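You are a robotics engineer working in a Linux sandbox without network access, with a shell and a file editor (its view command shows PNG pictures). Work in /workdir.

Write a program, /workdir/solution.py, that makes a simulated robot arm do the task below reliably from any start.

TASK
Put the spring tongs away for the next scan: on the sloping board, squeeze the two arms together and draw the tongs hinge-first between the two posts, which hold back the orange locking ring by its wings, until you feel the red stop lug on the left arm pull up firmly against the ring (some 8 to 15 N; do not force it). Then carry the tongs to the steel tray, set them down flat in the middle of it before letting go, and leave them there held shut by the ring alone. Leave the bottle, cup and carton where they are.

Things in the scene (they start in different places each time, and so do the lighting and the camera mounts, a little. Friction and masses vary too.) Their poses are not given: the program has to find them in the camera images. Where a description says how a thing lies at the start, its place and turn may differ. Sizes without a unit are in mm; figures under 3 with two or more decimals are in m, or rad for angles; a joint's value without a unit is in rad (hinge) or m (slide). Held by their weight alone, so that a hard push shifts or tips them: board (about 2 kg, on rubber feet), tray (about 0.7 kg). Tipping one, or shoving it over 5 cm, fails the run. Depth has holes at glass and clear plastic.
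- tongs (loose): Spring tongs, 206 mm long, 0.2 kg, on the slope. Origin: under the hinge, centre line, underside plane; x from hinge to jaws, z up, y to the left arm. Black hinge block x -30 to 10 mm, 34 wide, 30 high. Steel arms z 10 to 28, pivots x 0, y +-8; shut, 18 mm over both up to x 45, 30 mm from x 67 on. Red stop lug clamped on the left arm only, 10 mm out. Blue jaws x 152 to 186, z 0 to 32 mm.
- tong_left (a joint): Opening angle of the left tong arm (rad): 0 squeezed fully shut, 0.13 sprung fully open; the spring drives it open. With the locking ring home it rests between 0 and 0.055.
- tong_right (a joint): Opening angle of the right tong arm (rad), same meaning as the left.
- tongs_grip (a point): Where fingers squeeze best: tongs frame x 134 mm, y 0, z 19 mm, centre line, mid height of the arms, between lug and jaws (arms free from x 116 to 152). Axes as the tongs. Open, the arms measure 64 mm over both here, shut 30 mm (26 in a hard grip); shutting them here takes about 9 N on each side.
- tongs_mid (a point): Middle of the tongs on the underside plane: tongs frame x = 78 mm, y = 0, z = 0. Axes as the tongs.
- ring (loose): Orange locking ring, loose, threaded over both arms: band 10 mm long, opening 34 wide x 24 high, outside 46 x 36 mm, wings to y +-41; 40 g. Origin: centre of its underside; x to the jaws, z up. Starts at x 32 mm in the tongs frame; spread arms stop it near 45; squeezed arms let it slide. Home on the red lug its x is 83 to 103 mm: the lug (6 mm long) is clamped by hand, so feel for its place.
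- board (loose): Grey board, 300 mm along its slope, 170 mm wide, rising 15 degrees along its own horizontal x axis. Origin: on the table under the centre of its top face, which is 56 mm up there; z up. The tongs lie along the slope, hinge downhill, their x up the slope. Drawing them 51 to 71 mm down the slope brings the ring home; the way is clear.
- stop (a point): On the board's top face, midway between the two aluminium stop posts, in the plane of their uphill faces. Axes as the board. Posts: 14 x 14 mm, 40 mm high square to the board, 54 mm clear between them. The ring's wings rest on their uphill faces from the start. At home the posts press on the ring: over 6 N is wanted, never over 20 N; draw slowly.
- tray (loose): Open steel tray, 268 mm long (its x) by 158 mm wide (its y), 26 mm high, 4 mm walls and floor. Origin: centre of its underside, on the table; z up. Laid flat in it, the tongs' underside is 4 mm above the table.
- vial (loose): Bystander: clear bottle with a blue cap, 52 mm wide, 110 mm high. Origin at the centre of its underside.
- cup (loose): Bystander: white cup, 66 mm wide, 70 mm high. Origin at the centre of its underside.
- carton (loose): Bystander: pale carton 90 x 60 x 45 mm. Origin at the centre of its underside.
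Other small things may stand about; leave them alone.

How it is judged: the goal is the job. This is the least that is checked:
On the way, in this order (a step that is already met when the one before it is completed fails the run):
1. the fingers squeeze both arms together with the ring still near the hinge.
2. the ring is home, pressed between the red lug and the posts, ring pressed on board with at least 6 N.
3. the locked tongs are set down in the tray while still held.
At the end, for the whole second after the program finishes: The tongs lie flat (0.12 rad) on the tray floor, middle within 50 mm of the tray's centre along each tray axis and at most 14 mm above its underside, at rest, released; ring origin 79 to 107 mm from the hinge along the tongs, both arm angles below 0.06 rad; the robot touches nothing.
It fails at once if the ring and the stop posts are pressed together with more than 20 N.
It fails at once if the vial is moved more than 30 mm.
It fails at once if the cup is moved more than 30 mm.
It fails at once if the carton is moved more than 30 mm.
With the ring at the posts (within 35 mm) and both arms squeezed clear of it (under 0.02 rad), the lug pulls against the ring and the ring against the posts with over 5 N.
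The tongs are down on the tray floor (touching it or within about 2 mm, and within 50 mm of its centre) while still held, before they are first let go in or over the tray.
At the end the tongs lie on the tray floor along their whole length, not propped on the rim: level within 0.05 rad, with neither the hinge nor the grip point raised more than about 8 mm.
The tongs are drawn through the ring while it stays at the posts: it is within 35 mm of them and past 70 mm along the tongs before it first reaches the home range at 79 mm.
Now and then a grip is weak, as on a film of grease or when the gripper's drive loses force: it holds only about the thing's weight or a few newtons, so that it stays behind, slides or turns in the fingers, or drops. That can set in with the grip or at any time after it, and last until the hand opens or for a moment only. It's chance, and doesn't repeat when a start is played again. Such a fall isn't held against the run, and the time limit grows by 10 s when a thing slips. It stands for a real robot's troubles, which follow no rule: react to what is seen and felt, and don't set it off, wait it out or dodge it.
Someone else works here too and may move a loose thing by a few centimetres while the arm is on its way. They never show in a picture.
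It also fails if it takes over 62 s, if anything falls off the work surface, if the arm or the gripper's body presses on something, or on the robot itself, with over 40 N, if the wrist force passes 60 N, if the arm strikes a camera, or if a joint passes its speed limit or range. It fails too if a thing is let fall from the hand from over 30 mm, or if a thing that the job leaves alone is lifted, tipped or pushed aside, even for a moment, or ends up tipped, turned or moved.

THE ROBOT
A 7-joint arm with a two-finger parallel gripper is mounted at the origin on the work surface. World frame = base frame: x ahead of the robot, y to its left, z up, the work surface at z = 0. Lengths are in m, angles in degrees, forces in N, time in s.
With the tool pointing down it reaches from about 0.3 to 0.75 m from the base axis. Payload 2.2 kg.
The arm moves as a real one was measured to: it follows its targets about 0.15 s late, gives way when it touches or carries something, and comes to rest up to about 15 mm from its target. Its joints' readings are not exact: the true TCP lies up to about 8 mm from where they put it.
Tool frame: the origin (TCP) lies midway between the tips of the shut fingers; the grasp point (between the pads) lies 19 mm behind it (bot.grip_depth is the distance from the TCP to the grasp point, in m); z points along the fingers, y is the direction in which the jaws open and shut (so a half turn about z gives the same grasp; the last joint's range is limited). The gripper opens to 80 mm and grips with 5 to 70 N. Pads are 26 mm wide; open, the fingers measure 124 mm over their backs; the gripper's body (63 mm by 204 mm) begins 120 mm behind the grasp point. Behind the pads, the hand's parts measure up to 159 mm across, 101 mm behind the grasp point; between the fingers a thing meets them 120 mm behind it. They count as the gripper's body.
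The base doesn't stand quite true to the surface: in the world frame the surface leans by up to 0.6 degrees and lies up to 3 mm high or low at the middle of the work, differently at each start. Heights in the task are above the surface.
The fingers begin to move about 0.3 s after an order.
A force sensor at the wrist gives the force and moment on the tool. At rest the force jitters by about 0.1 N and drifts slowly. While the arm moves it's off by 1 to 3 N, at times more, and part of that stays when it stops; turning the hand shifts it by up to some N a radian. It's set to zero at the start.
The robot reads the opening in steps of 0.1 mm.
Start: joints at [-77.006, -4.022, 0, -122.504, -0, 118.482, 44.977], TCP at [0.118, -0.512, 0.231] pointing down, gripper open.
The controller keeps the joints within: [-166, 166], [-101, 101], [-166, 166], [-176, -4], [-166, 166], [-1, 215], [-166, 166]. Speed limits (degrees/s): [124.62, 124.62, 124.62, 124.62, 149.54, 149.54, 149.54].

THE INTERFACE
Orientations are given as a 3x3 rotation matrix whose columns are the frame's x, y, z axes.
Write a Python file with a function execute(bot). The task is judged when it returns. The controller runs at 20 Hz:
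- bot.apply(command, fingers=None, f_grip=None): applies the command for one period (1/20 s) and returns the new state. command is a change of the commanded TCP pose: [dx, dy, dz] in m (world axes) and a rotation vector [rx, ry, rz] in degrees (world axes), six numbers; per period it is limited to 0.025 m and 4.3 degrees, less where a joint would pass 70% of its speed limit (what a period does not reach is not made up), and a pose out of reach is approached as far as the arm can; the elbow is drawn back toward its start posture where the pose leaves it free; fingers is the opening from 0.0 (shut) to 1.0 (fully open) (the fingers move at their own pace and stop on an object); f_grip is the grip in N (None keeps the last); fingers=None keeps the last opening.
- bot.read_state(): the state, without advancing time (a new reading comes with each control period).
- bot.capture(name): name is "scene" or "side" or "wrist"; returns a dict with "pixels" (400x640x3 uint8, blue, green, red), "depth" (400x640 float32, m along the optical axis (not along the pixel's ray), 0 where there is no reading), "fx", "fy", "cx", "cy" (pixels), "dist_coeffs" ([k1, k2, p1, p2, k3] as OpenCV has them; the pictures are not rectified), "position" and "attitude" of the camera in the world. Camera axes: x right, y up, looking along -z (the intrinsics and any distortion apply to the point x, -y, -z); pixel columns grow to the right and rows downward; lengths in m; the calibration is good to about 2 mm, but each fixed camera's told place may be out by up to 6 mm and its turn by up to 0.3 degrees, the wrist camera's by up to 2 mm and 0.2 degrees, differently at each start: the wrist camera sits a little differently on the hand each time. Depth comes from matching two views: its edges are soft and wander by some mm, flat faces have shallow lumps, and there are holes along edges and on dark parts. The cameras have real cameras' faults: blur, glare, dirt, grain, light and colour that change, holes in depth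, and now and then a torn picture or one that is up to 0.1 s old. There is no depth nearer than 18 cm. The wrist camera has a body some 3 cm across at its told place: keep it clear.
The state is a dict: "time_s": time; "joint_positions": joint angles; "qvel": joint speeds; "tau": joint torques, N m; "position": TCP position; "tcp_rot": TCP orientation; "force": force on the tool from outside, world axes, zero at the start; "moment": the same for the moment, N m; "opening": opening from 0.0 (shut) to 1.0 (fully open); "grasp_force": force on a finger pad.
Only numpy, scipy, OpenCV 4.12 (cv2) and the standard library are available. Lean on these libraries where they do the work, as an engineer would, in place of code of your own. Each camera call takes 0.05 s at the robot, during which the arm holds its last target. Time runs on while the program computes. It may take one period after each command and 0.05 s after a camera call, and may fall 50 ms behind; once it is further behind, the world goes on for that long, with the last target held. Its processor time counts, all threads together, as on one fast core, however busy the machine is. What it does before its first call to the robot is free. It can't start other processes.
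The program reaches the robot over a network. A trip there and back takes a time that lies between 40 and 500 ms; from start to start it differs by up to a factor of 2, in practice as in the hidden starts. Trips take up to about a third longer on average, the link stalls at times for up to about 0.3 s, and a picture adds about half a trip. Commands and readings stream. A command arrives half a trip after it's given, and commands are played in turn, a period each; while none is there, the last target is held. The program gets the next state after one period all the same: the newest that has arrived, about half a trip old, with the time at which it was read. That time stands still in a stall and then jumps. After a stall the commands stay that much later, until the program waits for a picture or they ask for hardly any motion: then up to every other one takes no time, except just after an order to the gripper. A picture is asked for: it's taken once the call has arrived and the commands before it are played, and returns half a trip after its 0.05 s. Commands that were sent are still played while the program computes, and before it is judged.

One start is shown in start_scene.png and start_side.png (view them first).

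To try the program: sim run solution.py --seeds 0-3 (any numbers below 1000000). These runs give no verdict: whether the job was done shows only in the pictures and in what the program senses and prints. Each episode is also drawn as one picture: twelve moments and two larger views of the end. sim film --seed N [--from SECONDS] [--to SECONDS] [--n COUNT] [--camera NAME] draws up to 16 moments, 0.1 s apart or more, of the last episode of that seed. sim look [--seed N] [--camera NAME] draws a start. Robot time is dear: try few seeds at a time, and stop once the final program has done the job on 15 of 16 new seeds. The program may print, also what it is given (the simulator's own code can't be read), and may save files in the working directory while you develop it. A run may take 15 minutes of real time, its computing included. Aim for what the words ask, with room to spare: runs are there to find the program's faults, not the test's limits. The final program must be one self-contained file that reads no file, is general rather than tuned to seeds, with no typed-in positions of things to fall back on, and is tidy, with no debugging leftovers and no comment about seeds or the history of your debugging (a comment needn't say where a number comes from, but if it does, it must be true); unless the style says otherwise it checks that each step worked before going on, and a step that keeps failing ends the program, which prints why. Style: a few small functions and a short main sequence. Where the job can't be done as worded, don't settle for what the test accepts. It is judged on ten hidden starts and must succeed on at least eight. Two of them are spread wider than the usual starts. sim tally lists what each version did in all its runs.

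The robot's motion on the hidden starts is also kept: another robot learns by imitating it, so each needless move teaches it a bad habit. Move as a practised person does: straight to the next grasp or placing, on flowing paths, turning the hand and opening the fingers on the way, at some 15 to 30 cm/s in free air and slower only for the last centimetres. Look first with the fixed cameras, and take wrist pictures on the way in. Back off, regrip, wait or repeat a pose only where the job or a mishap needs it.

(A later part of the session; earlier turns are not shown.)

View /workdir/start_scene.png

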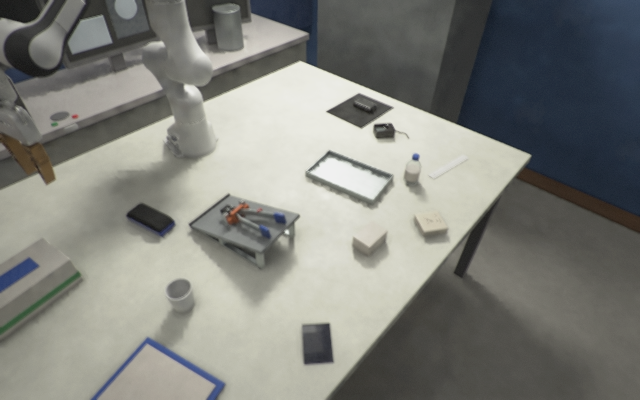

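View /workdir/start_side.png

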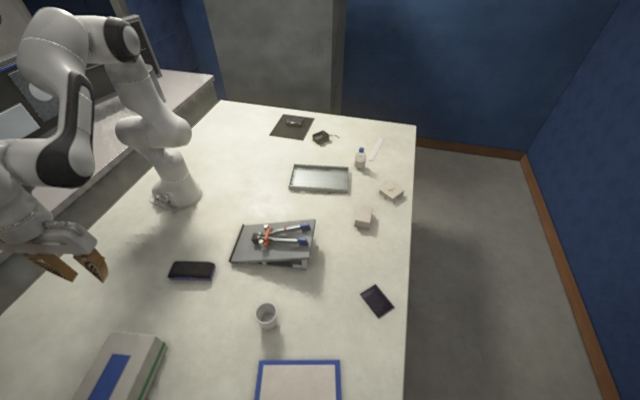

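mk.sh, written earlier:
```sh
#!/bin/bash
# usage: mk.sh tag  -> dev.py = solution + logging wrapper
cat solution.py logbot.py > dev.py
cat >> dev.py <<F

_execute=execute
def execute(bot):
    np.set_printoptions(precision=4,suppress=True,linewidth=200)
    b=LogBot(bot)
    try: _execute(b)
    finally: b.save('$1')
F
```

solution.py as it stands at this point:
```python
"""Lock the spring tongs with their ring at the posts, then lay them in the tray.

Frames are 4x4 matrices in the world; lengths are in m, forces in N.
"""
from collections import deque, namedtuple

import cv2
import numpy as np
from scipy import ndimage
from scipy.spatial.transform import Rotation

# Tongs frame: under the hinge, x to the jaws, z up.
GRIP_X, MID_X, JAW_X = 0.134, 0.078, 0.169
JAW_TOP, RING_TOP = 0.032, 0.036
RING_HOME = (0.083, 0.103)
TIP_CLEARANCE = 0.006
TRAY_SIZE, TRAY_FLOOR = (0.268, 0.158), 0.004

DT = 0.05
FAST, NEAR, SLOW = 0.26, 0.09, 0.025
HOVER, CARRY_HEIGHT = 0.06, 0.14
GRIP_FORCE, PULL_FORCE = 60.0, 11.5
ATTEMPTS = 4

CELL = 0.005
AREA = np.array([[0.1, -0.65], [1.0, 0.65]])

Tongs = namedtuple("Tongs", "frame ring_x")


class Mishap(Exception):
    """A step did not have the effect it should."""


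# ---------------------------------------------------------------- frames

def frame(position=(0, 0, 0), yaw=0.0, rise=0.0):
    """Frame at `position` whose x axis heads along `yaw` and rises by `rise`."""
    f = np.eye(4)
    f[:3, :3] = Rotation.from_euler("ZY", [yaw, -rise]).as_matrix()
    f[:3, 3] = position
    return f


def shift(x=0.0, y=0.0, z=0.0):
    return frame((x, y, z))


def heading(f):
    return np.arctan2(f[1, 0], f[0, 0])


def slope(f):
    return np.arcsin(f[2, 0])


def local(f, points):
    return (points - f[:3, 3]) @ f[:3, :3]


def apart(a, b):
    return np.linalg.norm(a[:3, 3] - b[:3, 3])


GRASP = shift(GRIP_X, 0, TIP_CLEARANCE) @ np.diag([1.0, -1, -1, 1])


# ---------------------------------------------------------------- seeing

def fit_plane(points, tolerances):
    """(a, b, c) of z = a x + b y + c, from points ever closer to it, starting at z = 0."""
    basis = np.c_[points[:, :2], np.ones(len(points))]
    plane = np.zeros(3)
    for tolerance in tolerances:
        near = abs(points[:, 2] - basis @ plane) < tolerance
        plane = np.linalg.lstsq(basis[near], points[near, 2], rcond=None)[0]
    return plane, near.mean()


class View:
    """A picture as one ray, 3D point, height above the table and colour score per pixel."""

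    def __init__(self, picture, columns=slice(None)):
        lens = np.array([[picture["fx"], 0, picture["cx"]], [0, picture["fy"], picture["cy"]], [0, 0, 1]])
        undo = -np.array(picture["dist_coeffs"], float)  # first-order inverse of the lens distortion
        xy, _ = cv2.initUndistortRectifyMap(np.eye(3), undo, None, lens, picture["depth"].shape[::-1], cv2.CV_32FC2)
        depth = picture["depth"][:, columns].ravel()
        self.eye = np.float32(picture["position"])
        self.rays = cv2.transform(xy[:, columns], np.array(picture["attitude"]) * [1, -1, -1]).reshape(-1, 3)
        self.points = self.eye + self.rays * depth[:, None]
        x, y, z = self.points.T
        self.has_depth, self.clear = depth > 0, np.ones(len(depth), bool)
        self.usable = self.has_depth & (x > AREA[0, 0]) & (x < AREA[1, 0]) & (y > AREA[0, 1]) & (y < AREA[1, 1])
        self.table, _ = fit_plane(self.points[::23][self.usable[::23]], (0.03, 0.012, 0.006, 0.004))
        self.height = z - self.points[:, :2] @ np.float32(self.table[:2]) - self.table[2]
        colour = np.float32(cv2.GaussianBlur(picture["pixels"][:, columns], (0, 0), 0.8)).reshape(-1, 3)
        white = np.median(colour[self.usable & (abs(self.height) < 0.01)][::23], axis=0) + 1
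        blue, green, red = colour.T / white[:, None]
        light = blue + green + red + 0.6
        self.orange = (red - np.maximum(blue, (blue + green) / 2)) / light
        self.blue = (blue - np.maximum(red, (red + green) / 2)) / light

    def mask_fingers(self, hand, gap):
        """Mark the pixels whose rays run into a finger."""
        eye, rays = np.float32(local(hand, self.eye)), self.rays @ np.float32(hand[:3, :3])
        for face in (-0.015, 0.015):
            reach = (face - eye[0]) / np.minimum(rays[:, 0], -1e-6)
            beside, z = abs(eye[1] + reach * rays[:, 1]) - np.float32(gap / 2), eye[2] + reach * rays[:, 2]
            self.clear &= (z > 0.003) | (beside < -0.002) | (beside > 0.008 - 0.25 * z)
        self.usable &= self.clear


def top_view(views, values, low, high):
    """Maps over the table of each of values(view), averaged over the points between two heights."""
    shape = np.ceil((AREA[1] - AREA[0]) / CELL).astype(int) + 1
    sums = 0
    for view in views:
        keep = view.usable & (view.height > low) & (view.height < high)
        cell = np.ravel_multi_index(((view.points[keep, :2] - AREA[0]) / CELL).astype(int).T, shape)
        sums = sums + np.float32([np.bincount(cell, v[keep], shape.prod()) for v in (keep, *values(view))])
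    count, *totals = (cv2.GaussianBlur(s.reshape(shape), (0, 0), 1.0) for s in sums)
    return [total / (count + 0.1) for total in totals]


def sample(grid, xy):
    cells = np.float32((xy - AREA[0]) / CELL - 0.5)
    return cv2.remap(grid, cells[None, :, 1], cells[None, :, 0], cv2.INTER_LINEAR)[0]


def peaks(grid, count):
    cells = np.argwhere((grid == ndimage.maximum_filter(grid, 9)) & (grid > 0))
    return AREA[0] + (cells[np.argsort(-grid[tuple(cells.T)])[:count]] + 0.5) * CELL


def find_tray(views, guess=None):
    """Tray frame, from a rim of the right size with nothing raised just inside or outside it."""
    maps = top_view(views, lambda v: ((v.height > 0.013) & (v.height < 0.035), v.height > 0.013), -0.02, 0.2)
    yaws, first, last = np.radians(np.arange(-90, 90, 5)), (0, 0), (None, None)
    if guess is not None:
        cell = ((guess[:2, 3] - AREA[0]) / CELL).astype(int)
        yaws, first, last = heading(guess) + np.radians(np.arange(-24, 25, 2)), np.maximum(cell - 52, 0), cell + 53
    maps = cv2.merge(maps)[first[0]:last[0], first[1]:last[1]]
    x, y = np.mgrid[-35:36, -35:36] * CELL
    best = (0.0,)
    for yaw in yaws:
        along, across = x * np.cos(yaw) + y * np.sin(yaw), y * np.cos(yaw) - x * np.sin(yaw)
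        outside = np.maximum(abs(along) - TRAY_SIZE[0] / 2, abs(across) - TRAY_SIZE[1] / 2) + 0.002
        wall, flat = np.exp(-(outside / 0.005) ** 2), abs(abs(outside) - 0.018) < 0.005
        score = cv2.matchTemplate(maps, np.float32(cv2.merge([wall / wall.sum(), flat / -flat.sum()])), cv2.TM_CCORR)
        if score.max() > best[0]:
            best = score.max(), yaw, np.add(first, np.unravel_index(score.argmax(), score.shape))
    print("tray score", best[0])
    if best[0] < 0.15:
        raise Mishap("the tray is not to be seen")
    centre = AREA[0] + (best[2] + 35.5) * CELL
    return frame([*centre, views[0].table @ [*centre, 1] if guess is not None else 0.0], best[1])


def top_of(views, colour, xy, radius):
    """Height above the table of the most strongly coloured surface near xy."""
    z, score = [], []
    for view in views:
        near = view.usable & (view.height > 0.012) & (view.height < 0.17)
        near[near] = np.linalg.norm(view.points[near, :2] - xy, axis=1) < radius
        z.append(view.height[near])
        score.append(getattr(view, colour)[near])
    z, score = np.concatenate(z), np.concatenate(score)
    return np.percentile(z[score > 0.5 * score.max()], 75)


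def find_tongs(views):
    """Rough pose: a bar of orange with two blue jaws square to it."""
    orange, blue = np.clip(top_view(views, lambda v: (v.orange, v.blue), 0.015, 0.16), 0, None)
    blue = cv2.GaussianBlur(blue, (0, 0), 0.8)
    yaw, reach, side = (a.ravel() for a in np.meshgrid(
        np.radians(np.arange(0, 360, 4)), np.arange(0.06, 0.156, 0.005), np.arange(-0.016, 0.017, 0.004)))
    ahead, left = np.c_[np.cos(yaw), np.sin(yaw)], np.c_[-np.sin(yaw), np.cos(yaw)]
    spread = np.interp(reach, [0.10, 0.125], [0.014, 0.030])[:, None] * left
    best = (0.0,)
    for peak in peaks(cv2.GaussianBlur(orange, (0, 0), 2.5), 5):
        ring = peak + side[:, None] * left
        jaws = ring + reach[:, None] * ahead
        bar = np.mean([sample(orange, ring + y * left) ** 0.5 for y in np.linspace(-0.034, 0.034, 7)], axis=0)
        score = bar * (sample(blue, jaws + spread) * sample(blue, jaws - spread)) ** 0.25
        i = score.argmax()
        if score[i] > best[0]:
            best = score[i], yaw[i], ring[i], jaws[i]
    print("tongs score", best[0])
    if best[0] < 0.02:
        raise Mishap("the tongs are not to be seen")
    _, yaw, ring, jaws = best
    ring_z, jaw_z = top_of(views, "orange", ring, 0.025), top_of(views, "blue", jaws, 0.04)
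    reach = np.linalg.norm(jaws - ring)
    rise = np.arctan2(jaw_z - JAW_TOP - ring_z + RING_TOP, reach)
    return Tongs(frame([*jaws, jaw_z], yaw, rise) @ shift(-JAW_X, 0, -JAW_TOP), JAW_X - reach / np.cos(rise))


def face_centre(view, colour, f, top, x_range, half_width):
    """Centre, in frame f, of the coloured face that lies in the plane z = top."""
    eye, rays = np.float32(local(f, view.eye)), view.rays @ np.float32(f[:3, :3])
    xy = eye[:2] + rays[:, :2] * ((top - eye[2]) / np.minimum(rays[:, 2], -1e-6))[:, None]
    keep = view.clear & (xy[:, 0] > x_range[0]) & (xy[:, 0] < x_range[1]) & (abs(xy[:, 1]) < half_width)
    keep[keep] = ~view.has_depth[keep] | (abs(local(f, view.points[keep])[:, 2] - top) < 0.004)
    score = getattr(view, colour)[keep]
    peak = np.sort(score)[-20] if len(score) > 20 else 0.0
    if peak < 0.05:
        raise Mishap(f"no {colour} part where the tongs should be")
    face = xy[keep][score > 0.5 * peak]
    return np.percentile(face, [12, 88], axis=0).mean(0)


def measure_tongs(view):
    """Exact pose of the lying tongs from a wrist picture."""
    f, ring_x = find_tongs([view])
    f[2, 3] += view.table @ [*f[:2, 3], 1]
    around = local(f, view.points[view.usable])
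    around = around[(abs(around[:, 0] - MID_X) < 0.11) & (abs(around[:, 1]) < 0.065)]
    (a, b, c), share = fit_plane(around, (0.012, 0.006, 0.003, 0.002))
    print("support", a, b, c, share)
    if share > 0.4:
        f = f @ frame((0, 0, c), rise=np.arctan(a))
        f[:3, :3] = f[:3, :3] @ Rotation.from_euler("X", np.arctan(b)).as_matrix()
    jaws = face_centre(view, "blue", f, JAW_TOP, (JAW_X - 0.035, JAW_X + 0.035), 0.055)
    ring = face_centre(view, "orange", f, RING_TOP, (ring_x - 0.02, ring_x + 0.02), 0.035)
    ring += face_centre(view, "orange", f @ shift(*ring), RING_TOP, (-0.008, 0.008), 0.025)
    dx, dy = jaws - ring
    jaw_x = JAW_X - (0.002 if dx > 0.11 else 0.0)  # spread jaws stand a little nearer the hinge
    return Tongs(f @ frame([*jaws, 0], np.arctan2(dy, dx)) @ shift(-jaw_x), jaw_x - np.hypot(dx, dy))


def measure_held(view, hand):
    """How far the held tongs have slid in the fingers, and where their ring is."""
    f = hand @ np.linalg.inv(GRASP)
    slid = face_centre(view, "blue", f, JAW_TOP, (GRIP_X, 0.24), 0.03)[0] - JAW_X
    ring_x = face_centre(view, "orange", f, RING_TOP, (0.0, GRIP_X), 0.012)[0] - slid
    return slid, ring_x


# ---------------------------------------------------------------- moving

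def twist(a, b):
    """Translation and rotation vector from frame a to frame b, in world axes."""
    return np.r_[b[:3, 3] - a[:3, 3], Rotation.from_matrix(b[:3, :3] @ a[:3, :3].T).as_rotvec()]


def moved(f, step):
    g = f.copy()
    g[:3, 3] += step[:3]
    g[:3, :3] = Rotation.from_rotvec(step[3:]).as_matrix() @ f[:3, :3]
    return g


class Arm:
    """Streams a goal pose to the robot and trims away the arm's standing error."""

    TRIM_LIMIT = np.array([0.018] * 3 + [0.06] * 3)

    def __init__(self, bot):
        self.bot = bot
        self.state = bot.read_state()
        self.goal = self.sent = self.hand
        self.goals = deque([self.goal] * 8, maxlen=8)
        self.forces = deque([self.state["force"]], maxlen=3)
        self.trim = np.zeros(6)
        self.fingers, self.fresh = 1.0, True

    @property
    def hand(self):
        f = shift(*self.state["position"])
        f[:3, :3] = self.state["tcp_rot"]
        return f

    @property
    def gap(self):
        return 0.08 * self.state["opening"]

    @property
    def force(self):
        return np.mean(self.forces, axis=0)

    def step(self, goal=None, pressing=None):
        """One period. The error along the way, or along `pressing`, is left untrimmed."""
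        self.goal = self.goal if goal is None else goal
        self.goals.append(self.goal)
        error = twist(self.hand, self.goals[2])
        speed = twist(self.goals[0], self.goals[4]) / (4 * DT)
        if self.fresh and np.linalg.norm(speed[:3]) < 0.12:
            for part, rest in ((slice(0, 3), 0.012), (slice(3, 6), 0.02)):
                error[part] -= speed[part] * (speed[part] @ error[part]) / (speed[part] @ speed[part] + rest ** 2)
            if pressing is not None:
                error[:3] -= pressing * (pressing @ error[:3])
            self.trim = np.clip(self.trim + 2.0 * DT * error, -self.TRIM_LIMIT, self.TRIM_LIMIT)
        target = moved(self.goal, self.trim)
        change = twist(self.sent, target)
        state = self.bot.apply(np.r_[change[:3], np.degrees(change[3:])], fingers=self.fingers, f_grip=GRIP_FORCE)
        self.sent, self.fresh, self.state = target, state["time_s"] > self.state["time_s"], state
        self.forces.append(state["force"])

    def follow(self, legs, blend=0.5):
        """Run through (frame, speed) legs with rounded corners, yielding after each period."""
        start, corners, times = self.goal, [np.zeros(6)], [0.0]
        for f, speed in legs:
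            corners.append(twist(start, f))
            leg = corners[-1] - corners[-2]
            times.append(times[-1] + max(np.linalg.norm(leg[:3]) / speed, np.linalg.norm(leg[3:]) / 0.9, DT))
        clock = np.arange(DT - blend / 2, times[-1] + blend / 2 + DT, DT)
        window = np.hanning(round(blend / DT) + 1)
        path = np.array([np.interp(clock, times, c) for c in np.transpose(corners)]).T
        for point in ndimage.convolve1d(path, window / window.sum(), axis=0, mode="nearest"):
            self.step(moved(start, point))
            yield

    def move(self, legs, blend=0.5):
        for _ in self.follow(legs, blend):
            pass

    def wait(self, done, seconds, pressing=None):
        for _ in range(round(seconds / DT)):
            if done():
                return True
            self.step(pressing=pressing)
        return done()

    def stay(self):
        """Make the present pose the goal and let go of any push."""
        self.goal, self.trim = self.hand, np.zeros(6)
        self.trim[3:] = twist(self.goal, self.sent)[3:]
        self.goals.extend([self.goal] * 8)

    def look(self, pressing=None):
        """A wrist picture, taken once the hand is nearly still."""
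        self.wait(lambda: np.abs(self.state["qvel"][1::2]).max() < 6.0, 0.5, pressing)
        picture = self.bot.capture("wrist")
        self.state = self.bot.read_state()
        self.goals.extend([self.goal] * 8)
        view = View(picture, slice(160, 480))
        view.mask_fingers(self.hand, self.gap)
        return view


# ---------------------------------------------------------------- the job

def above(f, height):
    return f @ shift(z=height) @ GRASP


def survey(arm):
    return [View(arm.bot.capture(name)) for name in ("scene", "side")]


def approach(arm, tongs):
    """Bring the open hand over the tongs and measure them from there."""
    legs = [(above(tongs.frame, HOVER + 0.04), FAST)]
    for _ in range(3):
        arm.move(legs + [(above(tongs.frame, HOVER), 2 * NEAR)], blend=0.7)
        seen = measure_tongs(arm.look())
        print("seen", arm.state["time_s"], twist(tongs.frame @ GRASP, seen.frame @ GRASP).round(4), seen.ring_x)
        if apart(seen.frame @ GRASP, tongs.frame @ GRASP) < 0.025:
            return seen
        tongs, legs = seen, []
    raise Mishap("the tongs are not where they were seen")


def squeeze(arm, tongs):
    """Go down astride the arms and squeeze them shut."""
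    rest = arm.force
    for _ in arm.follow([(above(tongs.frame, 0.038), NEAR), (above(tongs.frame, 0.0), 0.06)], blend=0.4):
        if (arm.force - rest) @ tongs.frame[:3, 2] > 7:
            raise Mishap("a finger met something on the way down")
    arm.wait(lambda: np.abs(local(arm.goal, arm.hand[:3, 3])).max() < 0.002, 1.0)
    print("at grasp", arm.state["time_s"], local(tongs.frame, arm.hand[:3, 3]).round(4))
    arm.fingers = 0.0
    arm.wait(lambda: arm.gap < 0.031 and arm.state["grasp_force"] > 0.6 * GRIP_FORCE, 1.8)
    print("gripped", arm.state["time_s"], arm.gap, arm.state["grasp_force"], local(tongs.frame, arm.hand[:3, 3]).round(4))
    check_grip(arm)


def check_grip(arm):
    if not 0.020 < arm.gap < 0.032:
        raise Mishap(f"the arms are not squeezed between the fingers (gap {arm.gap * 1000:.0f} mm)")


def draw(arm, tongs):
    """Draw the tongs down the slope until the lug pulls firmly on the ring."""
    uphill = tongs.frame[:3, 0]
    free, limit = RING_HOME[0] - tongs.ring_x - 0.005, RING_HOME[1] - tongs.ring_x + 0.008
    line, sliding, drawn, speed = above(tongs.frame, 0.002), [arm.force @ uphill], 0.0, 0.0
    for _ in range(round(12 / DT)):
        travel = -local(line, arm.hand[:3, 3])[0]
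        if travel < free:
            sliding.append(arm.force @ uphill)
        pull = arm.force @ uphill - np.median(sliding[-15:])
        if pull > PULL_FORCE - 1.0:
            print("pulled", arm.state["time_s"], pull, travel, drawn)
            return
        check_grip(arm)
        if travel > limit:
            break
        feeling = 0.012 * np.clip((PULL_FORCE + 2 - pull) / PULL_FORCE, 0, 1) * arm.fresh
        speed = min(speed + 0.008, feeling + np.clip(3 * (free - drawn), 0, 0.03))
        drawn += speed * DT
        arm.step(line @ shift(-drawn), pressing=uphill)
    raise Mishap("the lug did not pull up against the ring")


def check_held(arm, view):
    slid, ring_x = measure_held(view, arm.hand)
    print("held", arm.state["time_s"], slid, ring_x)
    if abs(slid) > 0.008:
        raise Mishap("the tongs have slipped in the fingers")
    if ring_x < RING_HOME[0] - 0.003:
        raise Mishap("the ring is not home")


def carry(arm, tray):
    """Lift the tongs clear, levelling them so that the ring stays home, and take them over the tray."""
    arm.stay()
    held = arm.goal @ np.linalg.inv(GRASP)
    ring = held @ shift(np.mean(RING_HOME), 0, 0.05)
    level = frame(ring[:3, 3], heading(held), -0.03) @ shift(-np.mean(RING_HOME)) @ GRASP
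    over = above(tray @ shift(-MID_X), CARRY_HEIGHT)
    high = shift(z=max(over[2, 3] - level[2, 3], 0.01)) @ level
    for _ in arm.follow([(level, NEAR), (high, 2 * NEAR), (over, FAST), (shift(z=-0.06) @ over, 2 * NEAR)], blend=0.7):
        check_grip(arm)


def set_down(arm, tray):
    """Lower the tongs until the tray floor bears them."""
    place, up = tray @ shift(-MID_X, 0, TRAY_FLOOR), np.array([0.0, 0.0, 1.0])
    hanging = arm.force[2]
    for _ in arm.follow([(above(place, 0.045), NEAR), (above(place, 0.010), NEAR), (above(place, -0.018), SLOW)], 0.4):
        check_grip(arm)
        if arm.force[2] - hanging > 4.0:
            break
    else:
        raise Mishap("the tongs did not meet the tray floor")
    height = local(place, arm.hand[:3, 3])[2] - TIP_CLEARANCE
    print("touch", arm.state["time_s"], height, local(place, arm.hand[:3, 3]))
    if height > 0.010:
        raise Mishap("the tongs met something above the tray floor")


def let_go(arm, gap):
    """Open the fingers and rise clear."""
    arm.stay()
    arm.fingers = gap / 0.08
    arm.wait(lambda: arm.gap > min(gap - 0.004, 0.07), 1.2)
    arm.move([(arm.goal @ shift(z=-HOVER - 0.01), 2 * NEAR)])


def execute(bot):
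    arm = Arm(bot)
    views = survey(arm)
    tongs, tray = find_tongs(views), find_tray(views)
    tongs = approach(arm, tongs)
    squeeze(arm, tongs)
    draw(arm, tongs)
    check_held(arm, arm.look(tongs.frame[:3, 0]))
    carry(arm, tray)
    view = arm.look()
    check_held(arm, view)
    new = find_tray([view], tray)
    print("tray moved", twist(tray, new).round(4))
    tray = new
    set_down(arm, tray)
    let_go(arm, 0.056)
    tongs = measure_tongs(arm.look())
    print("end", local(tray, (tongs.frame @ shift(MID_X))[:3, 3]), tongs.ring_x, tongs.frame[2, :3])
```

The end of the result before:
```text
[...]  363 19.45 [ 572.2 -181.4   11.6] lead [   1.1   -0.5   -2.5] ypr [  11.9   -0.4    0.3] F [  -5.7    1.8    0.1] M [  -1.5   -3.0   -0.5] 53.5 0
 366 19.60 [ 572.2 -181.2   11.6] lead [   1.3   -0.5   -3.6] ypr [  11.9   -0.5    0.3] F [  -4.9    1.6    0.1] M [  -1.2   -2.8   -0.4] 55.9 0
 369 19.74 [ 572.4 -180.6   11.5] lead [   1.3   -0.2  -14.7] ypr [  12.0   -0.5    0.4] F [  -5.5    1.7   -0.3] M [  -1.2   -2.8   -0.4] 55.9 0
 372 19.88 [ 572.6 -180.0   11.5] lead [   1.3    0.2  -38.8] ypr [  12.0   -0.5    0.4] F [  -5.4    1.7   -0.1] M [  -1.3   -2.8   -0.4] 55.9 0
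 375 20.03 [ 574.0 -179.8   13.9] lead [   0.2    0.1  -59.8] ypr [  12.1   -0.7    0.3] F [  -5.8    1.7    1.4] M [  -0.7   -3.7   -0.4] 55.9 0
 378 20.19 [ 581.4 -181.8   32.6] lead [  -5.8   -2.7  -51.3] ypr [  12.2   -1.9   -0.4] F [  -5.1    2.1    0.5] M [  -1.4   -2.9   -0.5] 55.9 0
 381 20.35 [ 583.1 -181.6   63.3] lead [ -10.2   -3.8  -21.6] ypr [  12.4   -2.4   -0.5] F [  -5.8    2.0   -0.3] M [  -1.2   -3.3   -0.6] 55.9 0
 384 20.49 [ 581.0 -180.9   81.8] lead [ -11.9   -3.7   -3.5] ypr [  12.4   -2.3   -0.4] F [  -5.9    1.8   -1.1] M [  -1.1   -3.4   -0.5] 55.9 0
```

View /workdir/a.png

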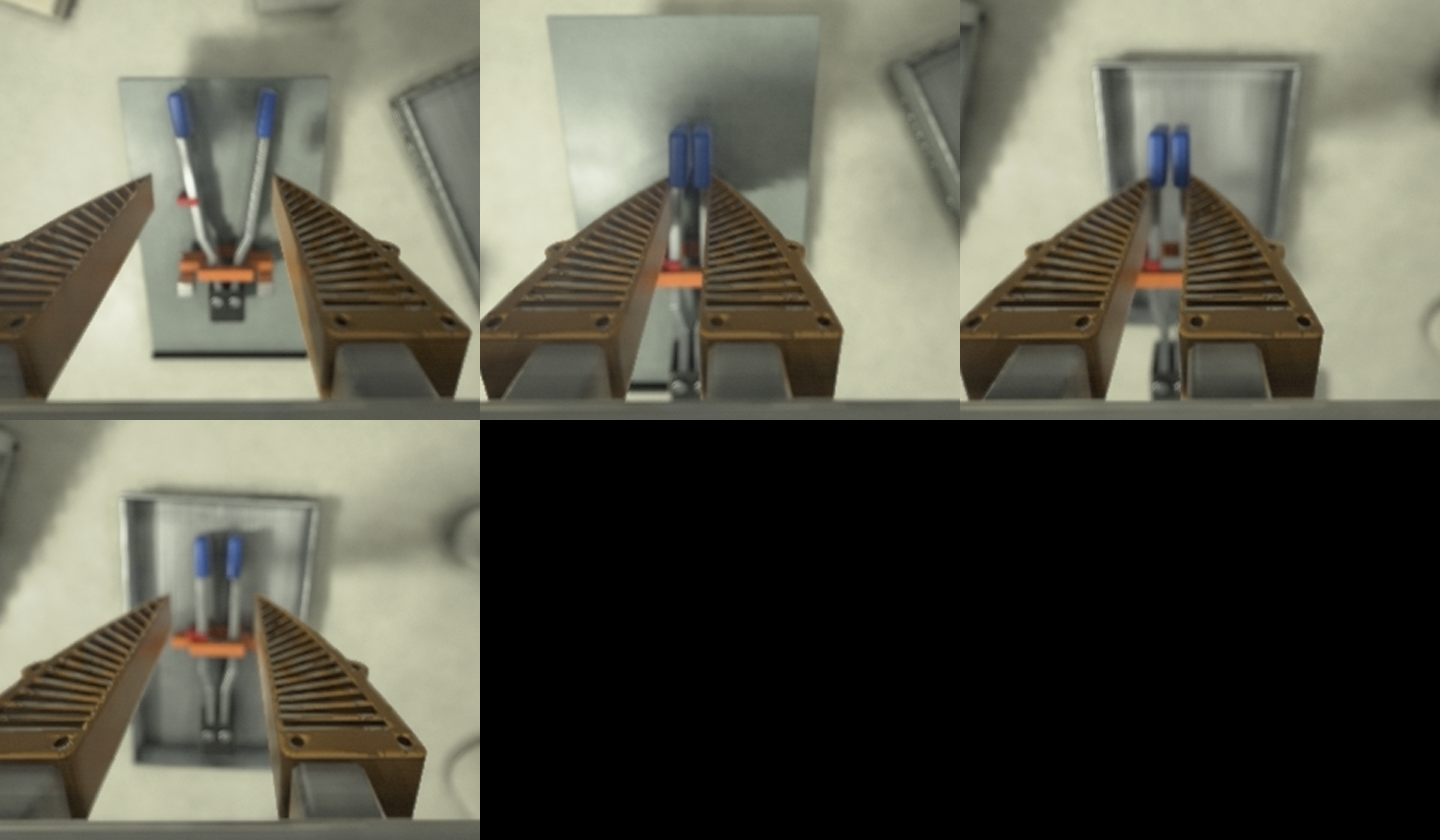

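```bash
cd /workdir; python3 - <<'E'
s=open('solution.py').read()
a=s.index('class Arm:')
s=s[:a]+'''class Arm:
    """Streams poses to the robot; on exact moves it trims away the error that joint friction leaves."""

    TRIM_DEAD = np.array([0.001] * 3 + [0.005] * 3)
    TRIM_LIMIT = np.array([0.012] * 3 + [0.04] * 3)

    def __init__(self, bot):
        self.bot, self.state = bot, bot.read_state()
        self.forces = deque([self.state["force"]], maxlen=3)
        self.opening, self.fresh = OPEN, True
        self.rebase()

    @property
    def hand(self):
        f = shift(*self.state["position"])
        f[:3, :3] = self.state["tcp_rot"]
        return f

    @property
    def gap(self):
        return OPEN * self.state["opening"]

    @property
    def force(self):
        return np.mean(self.forces, axis=0)

    def rebase(self):
        """With the hand free and at rest: count further moves from where it really is."""
        self.sent, self.trim = self.hand, np.zeros(6)
        self.goals = deque([self.sent] * 8, maxlen=8)

    def send(self, target):
        """One control period."""
        change = twist(self.sent, target)
        state = self.bot.apply(np.r_[change[:3], np.degrees(change[3:])], self.opening / OPEN, GRIP_FORCE)
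        self.sent, self.fresh, self.state = target, state["time_s"] > self.state["time_s"], state
        self.forces.append(state["force"])

    def track(self, goal, pressing=None):
        """One trimmed period. The lag along the way, and any error along `pressing`, are let be."""
        self.goals.append(goal)
        error = twist(self.hand, self.goals[2])
        speed = twist(self.goals[0], self.goals[4]) / (4 * DT)
        for part, rest in ((slice(0, 3), 0.012), (slice(3, 6), 0.02)):
            error[part] -= speed[part] * (speed[part] @ error[part]) / (speed[part] @ speed[part] + rest ** 2)
        if pressing is not None:
            error[:3] -= pressing * (pressing @ error[:3])
        error -= np.clip(error, -self.TRIM_DEAD, self.TRIM_DEAD)
        self.trim = np.clip(self.trim + 2.0 * DT * error * self.fresh, -self.TRIM_LIMIT, self.TRIM_LIMIT)
        self.send(moved(goal, self.trim))

    def move(self, legs, blend=0.6):
        for target in path(self.sent, legs, blend):
            self.send(target)

    def wait(self, done, seconds):
        for _ in range(round(seconds / DT)):
            if done():
                break
            self.send(self.sent)

    def view(self, camera, columns=slice(None)):
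        picture = self.bot.capture(camera)
        self.state = self.bot.read_state()
        view = View(picture, columns)
        view.mask_hand(self.hand, self.gap, camera == "wrist")
        return view

    def look(self):
        """A wrist picture of what lies under the hand, taken as it comes to rest."""
        self.wait(lambda: np.abs(self.state["qvel"][1::2]).max() < 6.0, 0.5)
        return self.view("wrist", slice(160, 480))


# ---------------------------------------------------------------- the job

def above(f, height):
    """Pose of the hand `height` above its grasp on tongs that lie at f."""
    return f @ shift(z=height) @ GRASP


def inspect(arm, tongs):
    """Bring the open hand over the tongs and measure them from there."""
    for _ in range(3):
        hover = above(tongs.frame, HOVER)
        if apart(arm.hand, hover) > 0.1:
            arm.move([(hover @ shift(z=-0.05), FAST), (hover, BRISK)], blend=0.7)
        elif apart(arm.hand, hover) > 0.025:
            arm.move([(hover, BRISK)])
        expected, tongs = tongs, measure_tongs(arm.look())
        arm.rebase()
        print("seen", arm.state["time_s"], twist(expected.frame @ GRASP, tongs.frame @ GRASP).round(4), tongs.ring_x)
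        if apart(above(tongs.frame, HOVER), arm.hand) < 0.04:
            return tongs
    raise Mishap("the tongs are not where they were seen")


def squeeze(arm, tongs):
    """Go down astride the arms and squeeze them shut."""
    grasp, rest = above(tongs.frame, 0.0), arm.force
    descent = path(arm.sent, [(above(tongs.frame, 0.04), NEAR), (grasp, 0.06)], blend=0.4)
    for goal in descent + [grasp] * 25:
        arm.track(goal)
        if (arm.force - rest) @ tongs.frame[:3, 2] > 7:
            raise Mishap("a finger met something on the way down")
        if (abs(local(grasp, arm.hand[:3, 3])) < [0.003, 0.003, 0.004]).all() and apart(goal, grasp) < 1e-4:
            break
    print("at grasp", arm.state["time_s"], local(tongs.frame, arm.hand[:3, 3]).round(4))
    arm.opening = 0.0
    arm.wait(lambda: arm.gap < SHUT_GAP[1] - 0.002 and arm.state["grasp_force"] > 0.6 * GRIP_FORCE, 1.8)
    print("gripped", arm.state["time_s"], arm.gap, arm.state["grasp_force"], local(tongs.frame, arm.hand[:3, 3]).round(4))
    check_squeezed(arm)


def check_holding(arm):
    if arm.gap < SHUT_GAP[0]:
        raise Mishap("the tongs are not in the fingers")


def check_squeezed(arm):
    check_holding(arm)
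    if arm.gap > SHUT_GAP[1]:
        raise Mishap("the grip is too weak to keep the arms shut")


def draw(arm, start, posts):
    """Draw the tongs down the slope from `start` until the lug pulls firmly on the ring."""
    uphill, ring_x = start[:3, 0], local(start, posts[:3, 3])[0]
    free, limit = RING_HOME[0] - ring_x - 0.003, RING_HOME[1] - ring_x + 0.007
    line, sliding, drawn, speed = above(start, 0.002), [arm.force @ uphill], 0.0, 0.0
    for _ in range(round(10 / DT)):
        check_squeezed(arm)
        travel = -local(line, arm.hand[:3, 3])[0]
        if travel < free - 0.003:
            sliding.append(arm.force @ uphill)
        pull = arm.force @ uphill - np.median(sliding[-15:])
        if pull > PULL_FORCE or travel > limit:
            break
        wanted = (0.018 + np.clip(3 * (free - drawn), 0, 0.022)) * np.clip(1 - pull / 15, 0, 1) * arm.fresh
        speed = min(speed + 0.008, wanted)
        drawn += speed * DT
        arm.track(line @ shift(-drawn), pressing=uphill)
    print("pulled", arm.state["time_s"], pull, travel, drawn)
    if pull < PULL_FORCE or travel < free - 0.004:
        raise Mishap("the lug did not pull up against the ring where it should")
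    slid, ring_x = measure_held(arm.look(), arm.hand)
    print("held", arm.state["time_s"], slid, ring_x, arm.force @ uphill - np.median(sliding[-15:]))
    if abs(slid) > 0.008 or ring_x < RING_HOME[0] - 0.003:
        raise Mishap("the tongs slipped in the fingers during the draw")


def carry(arm, place, height):
    """Lift the tongs clear, levelling them so that the ring stays put, and bring them `height` over `place`."""
    held, end = arm.hand @ np.linalg.inv(GRASP), above(place, height)
    ring = held @ shift(np.mean(RING_HOME), 0, 0.05)
    level = frame(ring[:3, 3], heading(held), -0.02) @ shift(-np.mean(RING_HOME)) @ GRASP
    legs = [(arm.hand, BRISK), (level, NEAR)]
    if apart(level, end) > 0.08:
        legs += [(shift(z=max(CARRY_HEIGHT - f[2, 3], 0.01)) @ f, speed) for f, speed in ((level, BRISK), (end, FAST))]
    for target in path(arm.sent, legs + [(end, BRISK)], blend=0.7):
        arm.send(target)
        check_holding(arm)


def lower(arm, place):
    """Lower the tongs toward `place` until something bears them; returns how far above it they stopped."""
    arm.rebase()
    up, hanging = place[:3, 2], arm.force
    for goal in path(arm.sent, [(above(place, h), v) for h, v in ((0.045, NEAR), (0.010, NEAR), (-0.02, SLOW))], 0.4):
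        arm.track(goal, pressing=up)
        check_holding(arm)
        if (arm.force - hanging) @ up > 3.5:
            break
    print("touch", arm.state["time_s"], local(place, arm.hand[:3, 3]))
    return local(place, arm.hand[:3, 3])[2] - TIP_CLEARANCE


def back_to_posts(arm, posts):
    """Lay the held tongs between the posts, far enough up that the ring lands uphill of them."""
    start = posts @ shift(-0.010)
    carry(arm, start, HOVER)
    arm.look()
    if lower(arm, start) > 0.010:
        raise Mishap("the tongs would not go back between the posts")
    return start


def set_down(arm, tray):
    """Carry the tongs to the tray and rest them on the middle of its floor; returns where they lie."""
    for _ in range(3):
        carry(arm, tray @ IN_TRAY, 0.07)
        view = arm.look()
        try: print("held", arm.state["time_s"], measure_held(view, arm.hand))
        except Mishap as e: print(e)
        new = find_tray([view], tray)
        print("tray moved", twist(tray, new).round(4))
        tray = new
        if lower(arm, tray @ IN_TRAY) < 0.008:
            return tray
    raise Mishap("the tongs do not reach the tray floor")


def let_go(arm, gap):
    """Stop pressing, open the fingers and rise clear."""
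    arm.opening, hand = gap, arm.hand
    arm.move([(hand, NEAR)], blend=0.2)
    arm.wait(lambda: arm.gap > gap - 0.012, 1.2)
    if hand[2, 3] < CARRY_HEIGHT:
        arm.move([(hand @ shift(z=-HOVER - 0.005), BRISK)])


def put_away(tongs, tray):
    """Whether the tongs lie flat in the middle of the tray with their ring home."""
    error = twist(tray @ IN_TRAY @ shift(MID_X), tongs.frame @ shift(MID_X))
    print("end", error, tongs.ring_x)
    return (abs(error[:5]) < [0.035, 0.035, 0.008, 0.06, 0.06]).all() and tongs.ring_x > RING_HOME[0] - 0.002


def at_posts(tongs, posts):
    x, y, z = local(posts, (tongs.frame @ shift(tongs.ring_x))[:3, 3])
    return -0.005 < x < 0.03 and np.hypot(y, z) < 0.01 and abs(heading(np.linalg.inv(posts) @ tongs.frame)) < 0.15


def execute(bot):
    arm = Arm(bot)
    cameras, tongs, tray, posts = ("scene", "side"), None, None, None
    locked = laid = False
    for _ in range(ROUNDS):
        try:
            if tongs is None:
                views = [arm.view(camera) for camera in cameras]
                tray = find_tray(views) if tray is None else tray
                tongs, cameras = find_tongs(views), ("scene", "side", "wrist")
            tongs = inspect(arm, tongs)
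            if laid and put_away(tongs, tray):
                print("Done: the tongs lie locked in the tray.")
                return
            if not locked:
                posts = tongs.frame @ shift(tongs.ring_x)
            arm.opening, laid = OPEN, False
            squeeze(arm, tongs)
            if not locked or tongs.ring_x < RING_HOME[0] - 0.002:
                draw(arm, tongs.frame if at_posts(tongs, posts) else back_to_posts(arm, posts), posts)
                locked = True
            tray, laid = set_down(arm, tray), True
            let_go(arm, 0.058)
            tongs = tongs._replace(frame=tray @ IN_TRAY)
        except Mishap as mishap:
            print(f"Mishap: {mishap}.", arm.state["time_s"])
            if arm.opening < OPEN or tongs is not None:
                let_go(arm, OPEN)
            tongs = None
    print("Giving up: the job keeps failing.")
'''
s=s.replace('''def moved(f, step):''','''def moved(f, step):''').replace('''class Arm:''','''def path(start, legs, blend):
    """One pose per period through the (frame, speed) legs, the corners rounded over `blend` seconds."""
    corners, times = [np.zeros(6)], [0.0]
    for f, speed in legs:
        corners.append(twist(start, f))
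        leg = corners[-1] - corners[-2]
        times.append(times[-1] + max(np.linalg.norm(leg[:3]) / speed, np.linalg.norm(leg[3:]) / TURN_RATE, DT))
    clock = np.arange(DT - blend / 2, times[-1] + blend / 2, DT)
    points = np.array([np.interp(clock, times, c) for c in np.transpose(corners)]).T
    window = np.hanning(round(blend / DT) + 1)
    return [moved(start, p) for p in ndimage.convolve1d(points, window / window.sum(), axis=0, mode="nearest")]


class Arm:''')
s=s.replace('''FAST, NEAR, SLOW = 0.26, 0.09, 0.025
HOVER, CARRY_HEIGHT = 0.06, 0.14
GRIP_FORCE, PULL_FORCE = 60.0, 11.5
ATTEMPTS = 4
''','''FAST, BRISK, NEAR, SLOW, TURN_RATE = 0.26, 0.17, 0.09, 0.022, 0.9
HOVER, CARRY_HEIGHT = 0.06, 0.145
OPEN, SHUT_GAP = 0.08, (0.017, 0.032)
GRIP_FORCE, PULL_FORCE = 40.0, 10.0
ROUNDS = 7
''')
s=s.replace('''1.0, -1, -1, 1])
''','''1.0, -1, -1, 1])
IN_TRAY = shift(-MID_X, 0, TRAY_FLOOR)
''')
a=s.index('    def mask_fingers'); b=s.index('def top_view')
s=s[:a]+'''    def mask_hand(self, hand, gap, on_wrist):
        """Leave out the pixels that show the fingers."""
        eye, rays = np.float32(local(hand, self.eye)), self.rays @ np.float32(hand[:3, :3])
        if on_wrist:  # the fingers are too near to have depth, so follow each ray past their two flanks
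            for flank in (-0.015, 0.015):
                reach = (flank - eye[0]) / np.minimum(rays[:, 0], -1e-6)
                beside, z = abs(eye[1] + reach * rays[:, 1]) - np.float32(gap / 2), eye[2] + reach * rays[:, 2]
                self.clear &= (z > 0.003) | (beside < -0.002) | (beside > 0.008 - 0.25 * z)
        else:
            x, y, z = (eye + rays * self.depth[:, None]).T
            self.clear &= (abs(x) > 0.035) | (abs(y) > 0.085) | (z > 0.015)
        self.usable &= self.clear


'''+s[b:]
s=s.replace('''        depth = picture["depth"][:, columns].ravel()
''','''        self.depth = picture["depth"][:, columns].ravel()
''').replace("self.rays * depth[:, None]","self.rays * self.depth[:, None]").replace("self.has_depth, self.clear = depth > 0, np.ones(len(depth), bool)","self.clear = np.ones(len(z), bool)").replace("self.usable = self.has_depth &","self.usable = (self.depth > 0) &").replace("~view.has_depth[keep]","(view.depth[keep] == 0)")
s=s.replace('''    print("support", a, b, c, share)\n''','''    if share < 0.55: print("support", a, b, c, share)\n''')
open('solution.py','w').write(s)
E
sed -i 's/v.mask_fingers(hand(s),s\[.opening.\]\*.08)/v.mask_hand(hand(s),s["opening"]*.08,True)/' t1.py; ./mk.sh r2; sim run dev.py --seeds 2-7
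```

```text
seed 2: ran (21.27 s, 0.12 s of it while the program computed)
  peaks (forces smoothed over 0.04 s; joint_speed as a share of its limit): {'wrist_N': 12.02, 'joint_speed': 0.37}; upsets: ['tray was moved 19 mm at 13.9 s']
  printed:
    tray score 0.35659683
    tongs score 0.07730135
    tongs score 0.14283821
    seen 5.2667 [ 0.0048 -0.0157  0.0122 -0.0215 -0.0525 -0.007 ] 0.03349739873386426
    at grasp 6.625 [ 0.1329 -0.0009  0.0078]
    gripped 7.625 0.02514086956521739 36.022006518560374 [ 0.1375 -0.0022  0.0051]
    pulled 11.325 10.068127643626468 0.05224249976932017 0.07827786868767726
    held 11.5583 -0.0036342921257019045 0.0869487356543541 10.068127643626468
    held 15.1667 (np.float64(-0.004746267437934881), np.float64(0.08826570177078247))
    tray score 0.23201871
    tray moved [ 0.015  -0.025   0.0022  0.      0.     -0.    ]
    touch 17.3083 [0.1344 0.0022 0.0042]
    tongs score 0.14803074
    seen 19.925 [-0.0032  0.002  -0.001  -0.0133 -0.0001 -0.0258] 0.08701063225918915
    end [-0.0028  0.0033 -0.0012 -0.0133 -0.0001 -0.0258] 0.08701063225918915
    Done: the tongs lie locked in the tray.
    saved /workdir/data/r2_9094.pkl
seed 3: ran (20.19 s, 0.12 s of it while the program computed)
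  peaks (forces smoothed over 0.04 s; joint_speed as a share of its limit): {'wrist_N': 12.53, 'joint_speed': 0.42}; upsets: ['tray was moved 25 mm at 13.4 s']
  printed:
    tray score 0.38829413
    tongs score 0.108505376
    tongs score 0.18300657
    seen 3.7833 [ 0.0017 -0.0098  0.005  -0.0174 -0.0123  0.015 ] 0.03356874344055383
    at grasp 5.1333 [0.133  0.0012 0.0089]
    gripped 6.1333 0.024588322981366456 40.62613759073429 [ 0.1354 -0.0015  0.0069]
    pulled 10.9333 10.094224142162341 0.05437839658176685 0.08846423369684894
    held 11.2 -0.0005320584177971044 0.08825223708152773 10.094224142162341
    held 15.2833 (np.float64(-0.0015117394328117706), np.float64(0.09230878153443339))
    tray score 0.21754828
    tray moved [-0.005   0.005   0.0006  0.      0.      0.    ]
    touch 16.9333 [ 0.1364 -0.001   0.0075]
    tongs score 0.18429741
    seen 18.8583 [ 0.0005 -0.0032  0.0009 -0.0089 -0.0166 -0.0309] 0.08922199936164289
    end [ 0.0009 -0.0016 -0.0001 -0.0089 -0.0166 -0.0309] 0.08922199936164289
    Done: the tongs lie locked in the tray.
    saved /workdir/data/r2_9900.pkl
seed 4: ran (21.51 s, 0.11 s of it while the program computed)
  peaks (forces smoothed over 0.04 s; joint_speed as a share of its limit): {'wrist_N': 13.02, 'joint_speed': 0.41}
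  printed:
    tray score 0.39259705
    tongs score 0.09731802
    tongs score 0.12670659
    seen 5.2417 [ 0.0103 -0.007   0.0121 -0.0247 -0.0203 -0.0151] 0.03249349695367501
    at grasp 6.65 [ 0.1326 -0.0001  0.01  ]
    gripped 7.6917 0.025831552795031052 27.57490430638427 [ 0.1382 -0.0012  0.0071]
    pulled 12.3 10.034844358587252 0.059531971116828244 0.09407131239788392
    held 12.6 -0.0033713232874870436 0.09440239959955217 10.034844358587252
    held 16.2417 (np.float64(-0.004762607157230397), np.float64(0.10238478595018388))
    tray score 0.22279465
    tray moved [ 0.005  -0.01    0.0056  0.      0.      0.    ]
    touch 18.0417 [0.1356 0.002  0.006 ]
    tongs score 0.14893265
    seen 20.1417 [-0.0031  0.0015 -0.0013 -0.0187  0.0105 -0.009 ] 0.09488377041283551
    end [-0.003   0.0019 -0.0009 -0.0187  0.0105 -0.009 ] 0.09488377041283551
    Done: the tongs lie locked in the tray.
    saved /workdir/data/r2_4375.pkl
seed 5: ran (19.85 s, 0.11 s of it while the program computed)
  peaks (forces smoothed over 0.04 s; joint_speed as a share of its limit): {'wrist_N': 12.24, 'joint_speed': 0.41}
  printed:
    tray score 0.41932514
    tongs score 0.09860832
    tongs score 0.15080209
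    seen 3.6833 [ 0.0027 -0.0045  0.0032 -0.0106 -0.0167  0.0307] 0.03219945195562715
    at grasp 5.0667 [0.1328 0.0015 0.0088]
    gripped 6.0667 0.024450186335403728 40.11348664294928 [ 0.1354 -0.0007  0.0067]
    pulled 10.0667 10.00237127867143 0.049233731822231175 0.0781467566107769
    held 10.375 -0.0022894515991211117 0.08495865577459337 10.00237127867143
    held 14.5417 (np.float64(-0.0031496908664703505), np.float64(0.09475288802385332))
    tray score 0.22612017
    tray moved [ 0.01   -0.015   0.0024  0.      0.     -0.    ]
    touch 16.4 [0.1354 0.0005 0.0064]
    tongs score 0.1697923
    seen 18.5167 [-0.     -0.0019  0.0001 -0.006  -0.0081 -0.0253] 0.08371247234842615
    end [ 0.0004 -0.0006 -0.0004 -0.006  -0.0081 -0.0253] 0.08371247234842615
    Done: the tongs lie locked in the tray.
    saved /workdir/data/r2_5852.pkl
seed 6: ran (21.82 s, 0.07 s of it while the program computed)
  peaks (forces smoothed over 0.04 s; joint_speed as a share of its limit): {'wrist_N': 14.28, 'joint_speed': 0.45}
  printed:
    tray score 0.40974292
    tongs score 0.090621136
    tongs score 0.09059818
    seen 5.175 [ 0.0004 -0.0128  0.0123 -0.0202 -0.0253  0.0237] 0.03305665876048408
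    at grasp 6.4667 [ 0.1316 -0.0015  0.009 ]
    gripped 7.475 0.025831552795031052 28.36016558110714 [ 0.134  -0.0005  0.0073]
    pulled 12.475 10.312094728368324 0.05967829775600375 0.09499897818067139
    held 12.7667 -0.0009009542465210074 0.09250297793745996 10.312094728368324
    held 16.225 (np.float64(-0.0022409232854843364), np.float64(0.09455330485105518))
    tray score 0.20536298
    tray moved [ 0.     -0.015   0.0079  0.      0.      0.    ]
    touch 18.125 [0.1341 0.0009 0.0057]
    tongs score 0.09480117
    seen 20.4833 [-0.0044  0.0001 -0.0014 -0.0099  0.0092  0.0004] 0.09441935912487366
    end [-0.0044  0.     -0.0009 -0.0099  0.0092  0.0004] 0.09441935912487366
    Done: the tongs lie locked in the tray.
    saved /workdir/data/r2_8601.pkl
seed 7: ran (20.62 s, 0.11 s of it while the program computed)
  peaks (forces smoothed over 0.04 s; joint_speed as a share of its limit): {'wrist_N': 14.38, 'joint_speed': 0.43}
  printed:
    tray score 0.39818114
    tongs score 0.09154627
    tongs score 0.16823272
    seen 3.75 [-0.0023 -0.0075  0.0053 -0.0089  0.0059  0.0047] 0.032990690481794926
    at grasp 5.1 [0.1332 0.001  0.0081]
    gripped 6.0917 0.02514086956521739 34.49797958135605 [ 0.1354 -0.0003  0.0066]
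    pulled 10.9417 10.15040345352168 0.06782121765207719 0.09720660611873932
    held 11.1167 -0.0004927548170089724 0.10190106847882272 10.15040345352168
    held 15.7 (np.float64(-0.0012867625951767103), np.float64(0.10276464188098909))
    tray score 0.22421886
    tray moved [ 0.005  -0.02    0.0063  0.      0.      0.0698]
    touch 17.3333 [0.1356 0.0007 0.0065]
    tongs score 0.18992183
    seen 19.2833 [-0.0007 -0.0009  0.0001 -0.0073 -0.0128 -0.0068] 0.10248527552389695
    end [-0.0007 -0.0006 -0.0005 -0.0073 -0.0128 -0.0068] 0.10248527552389695
    Done: the tongs lie locked in the tray.
    saved /workdir/data/r2_9145.pkl
seed 2 drawn, picture: /workdir/pics/film_16_2.png
seed 3 drawn, picture: /workdir/pics/film_16_3.png
seed 4 drawn, picture: /workdir/pics/film_16_4.png
seed 5 drawn, picture: /workdir/pics/film_16_5.png
seed 6 drawn, picture: /workdir/pics/film_16_6.png
seed 7 drawn, picture: /workdir/pics/film_16_7.png
6 run
```

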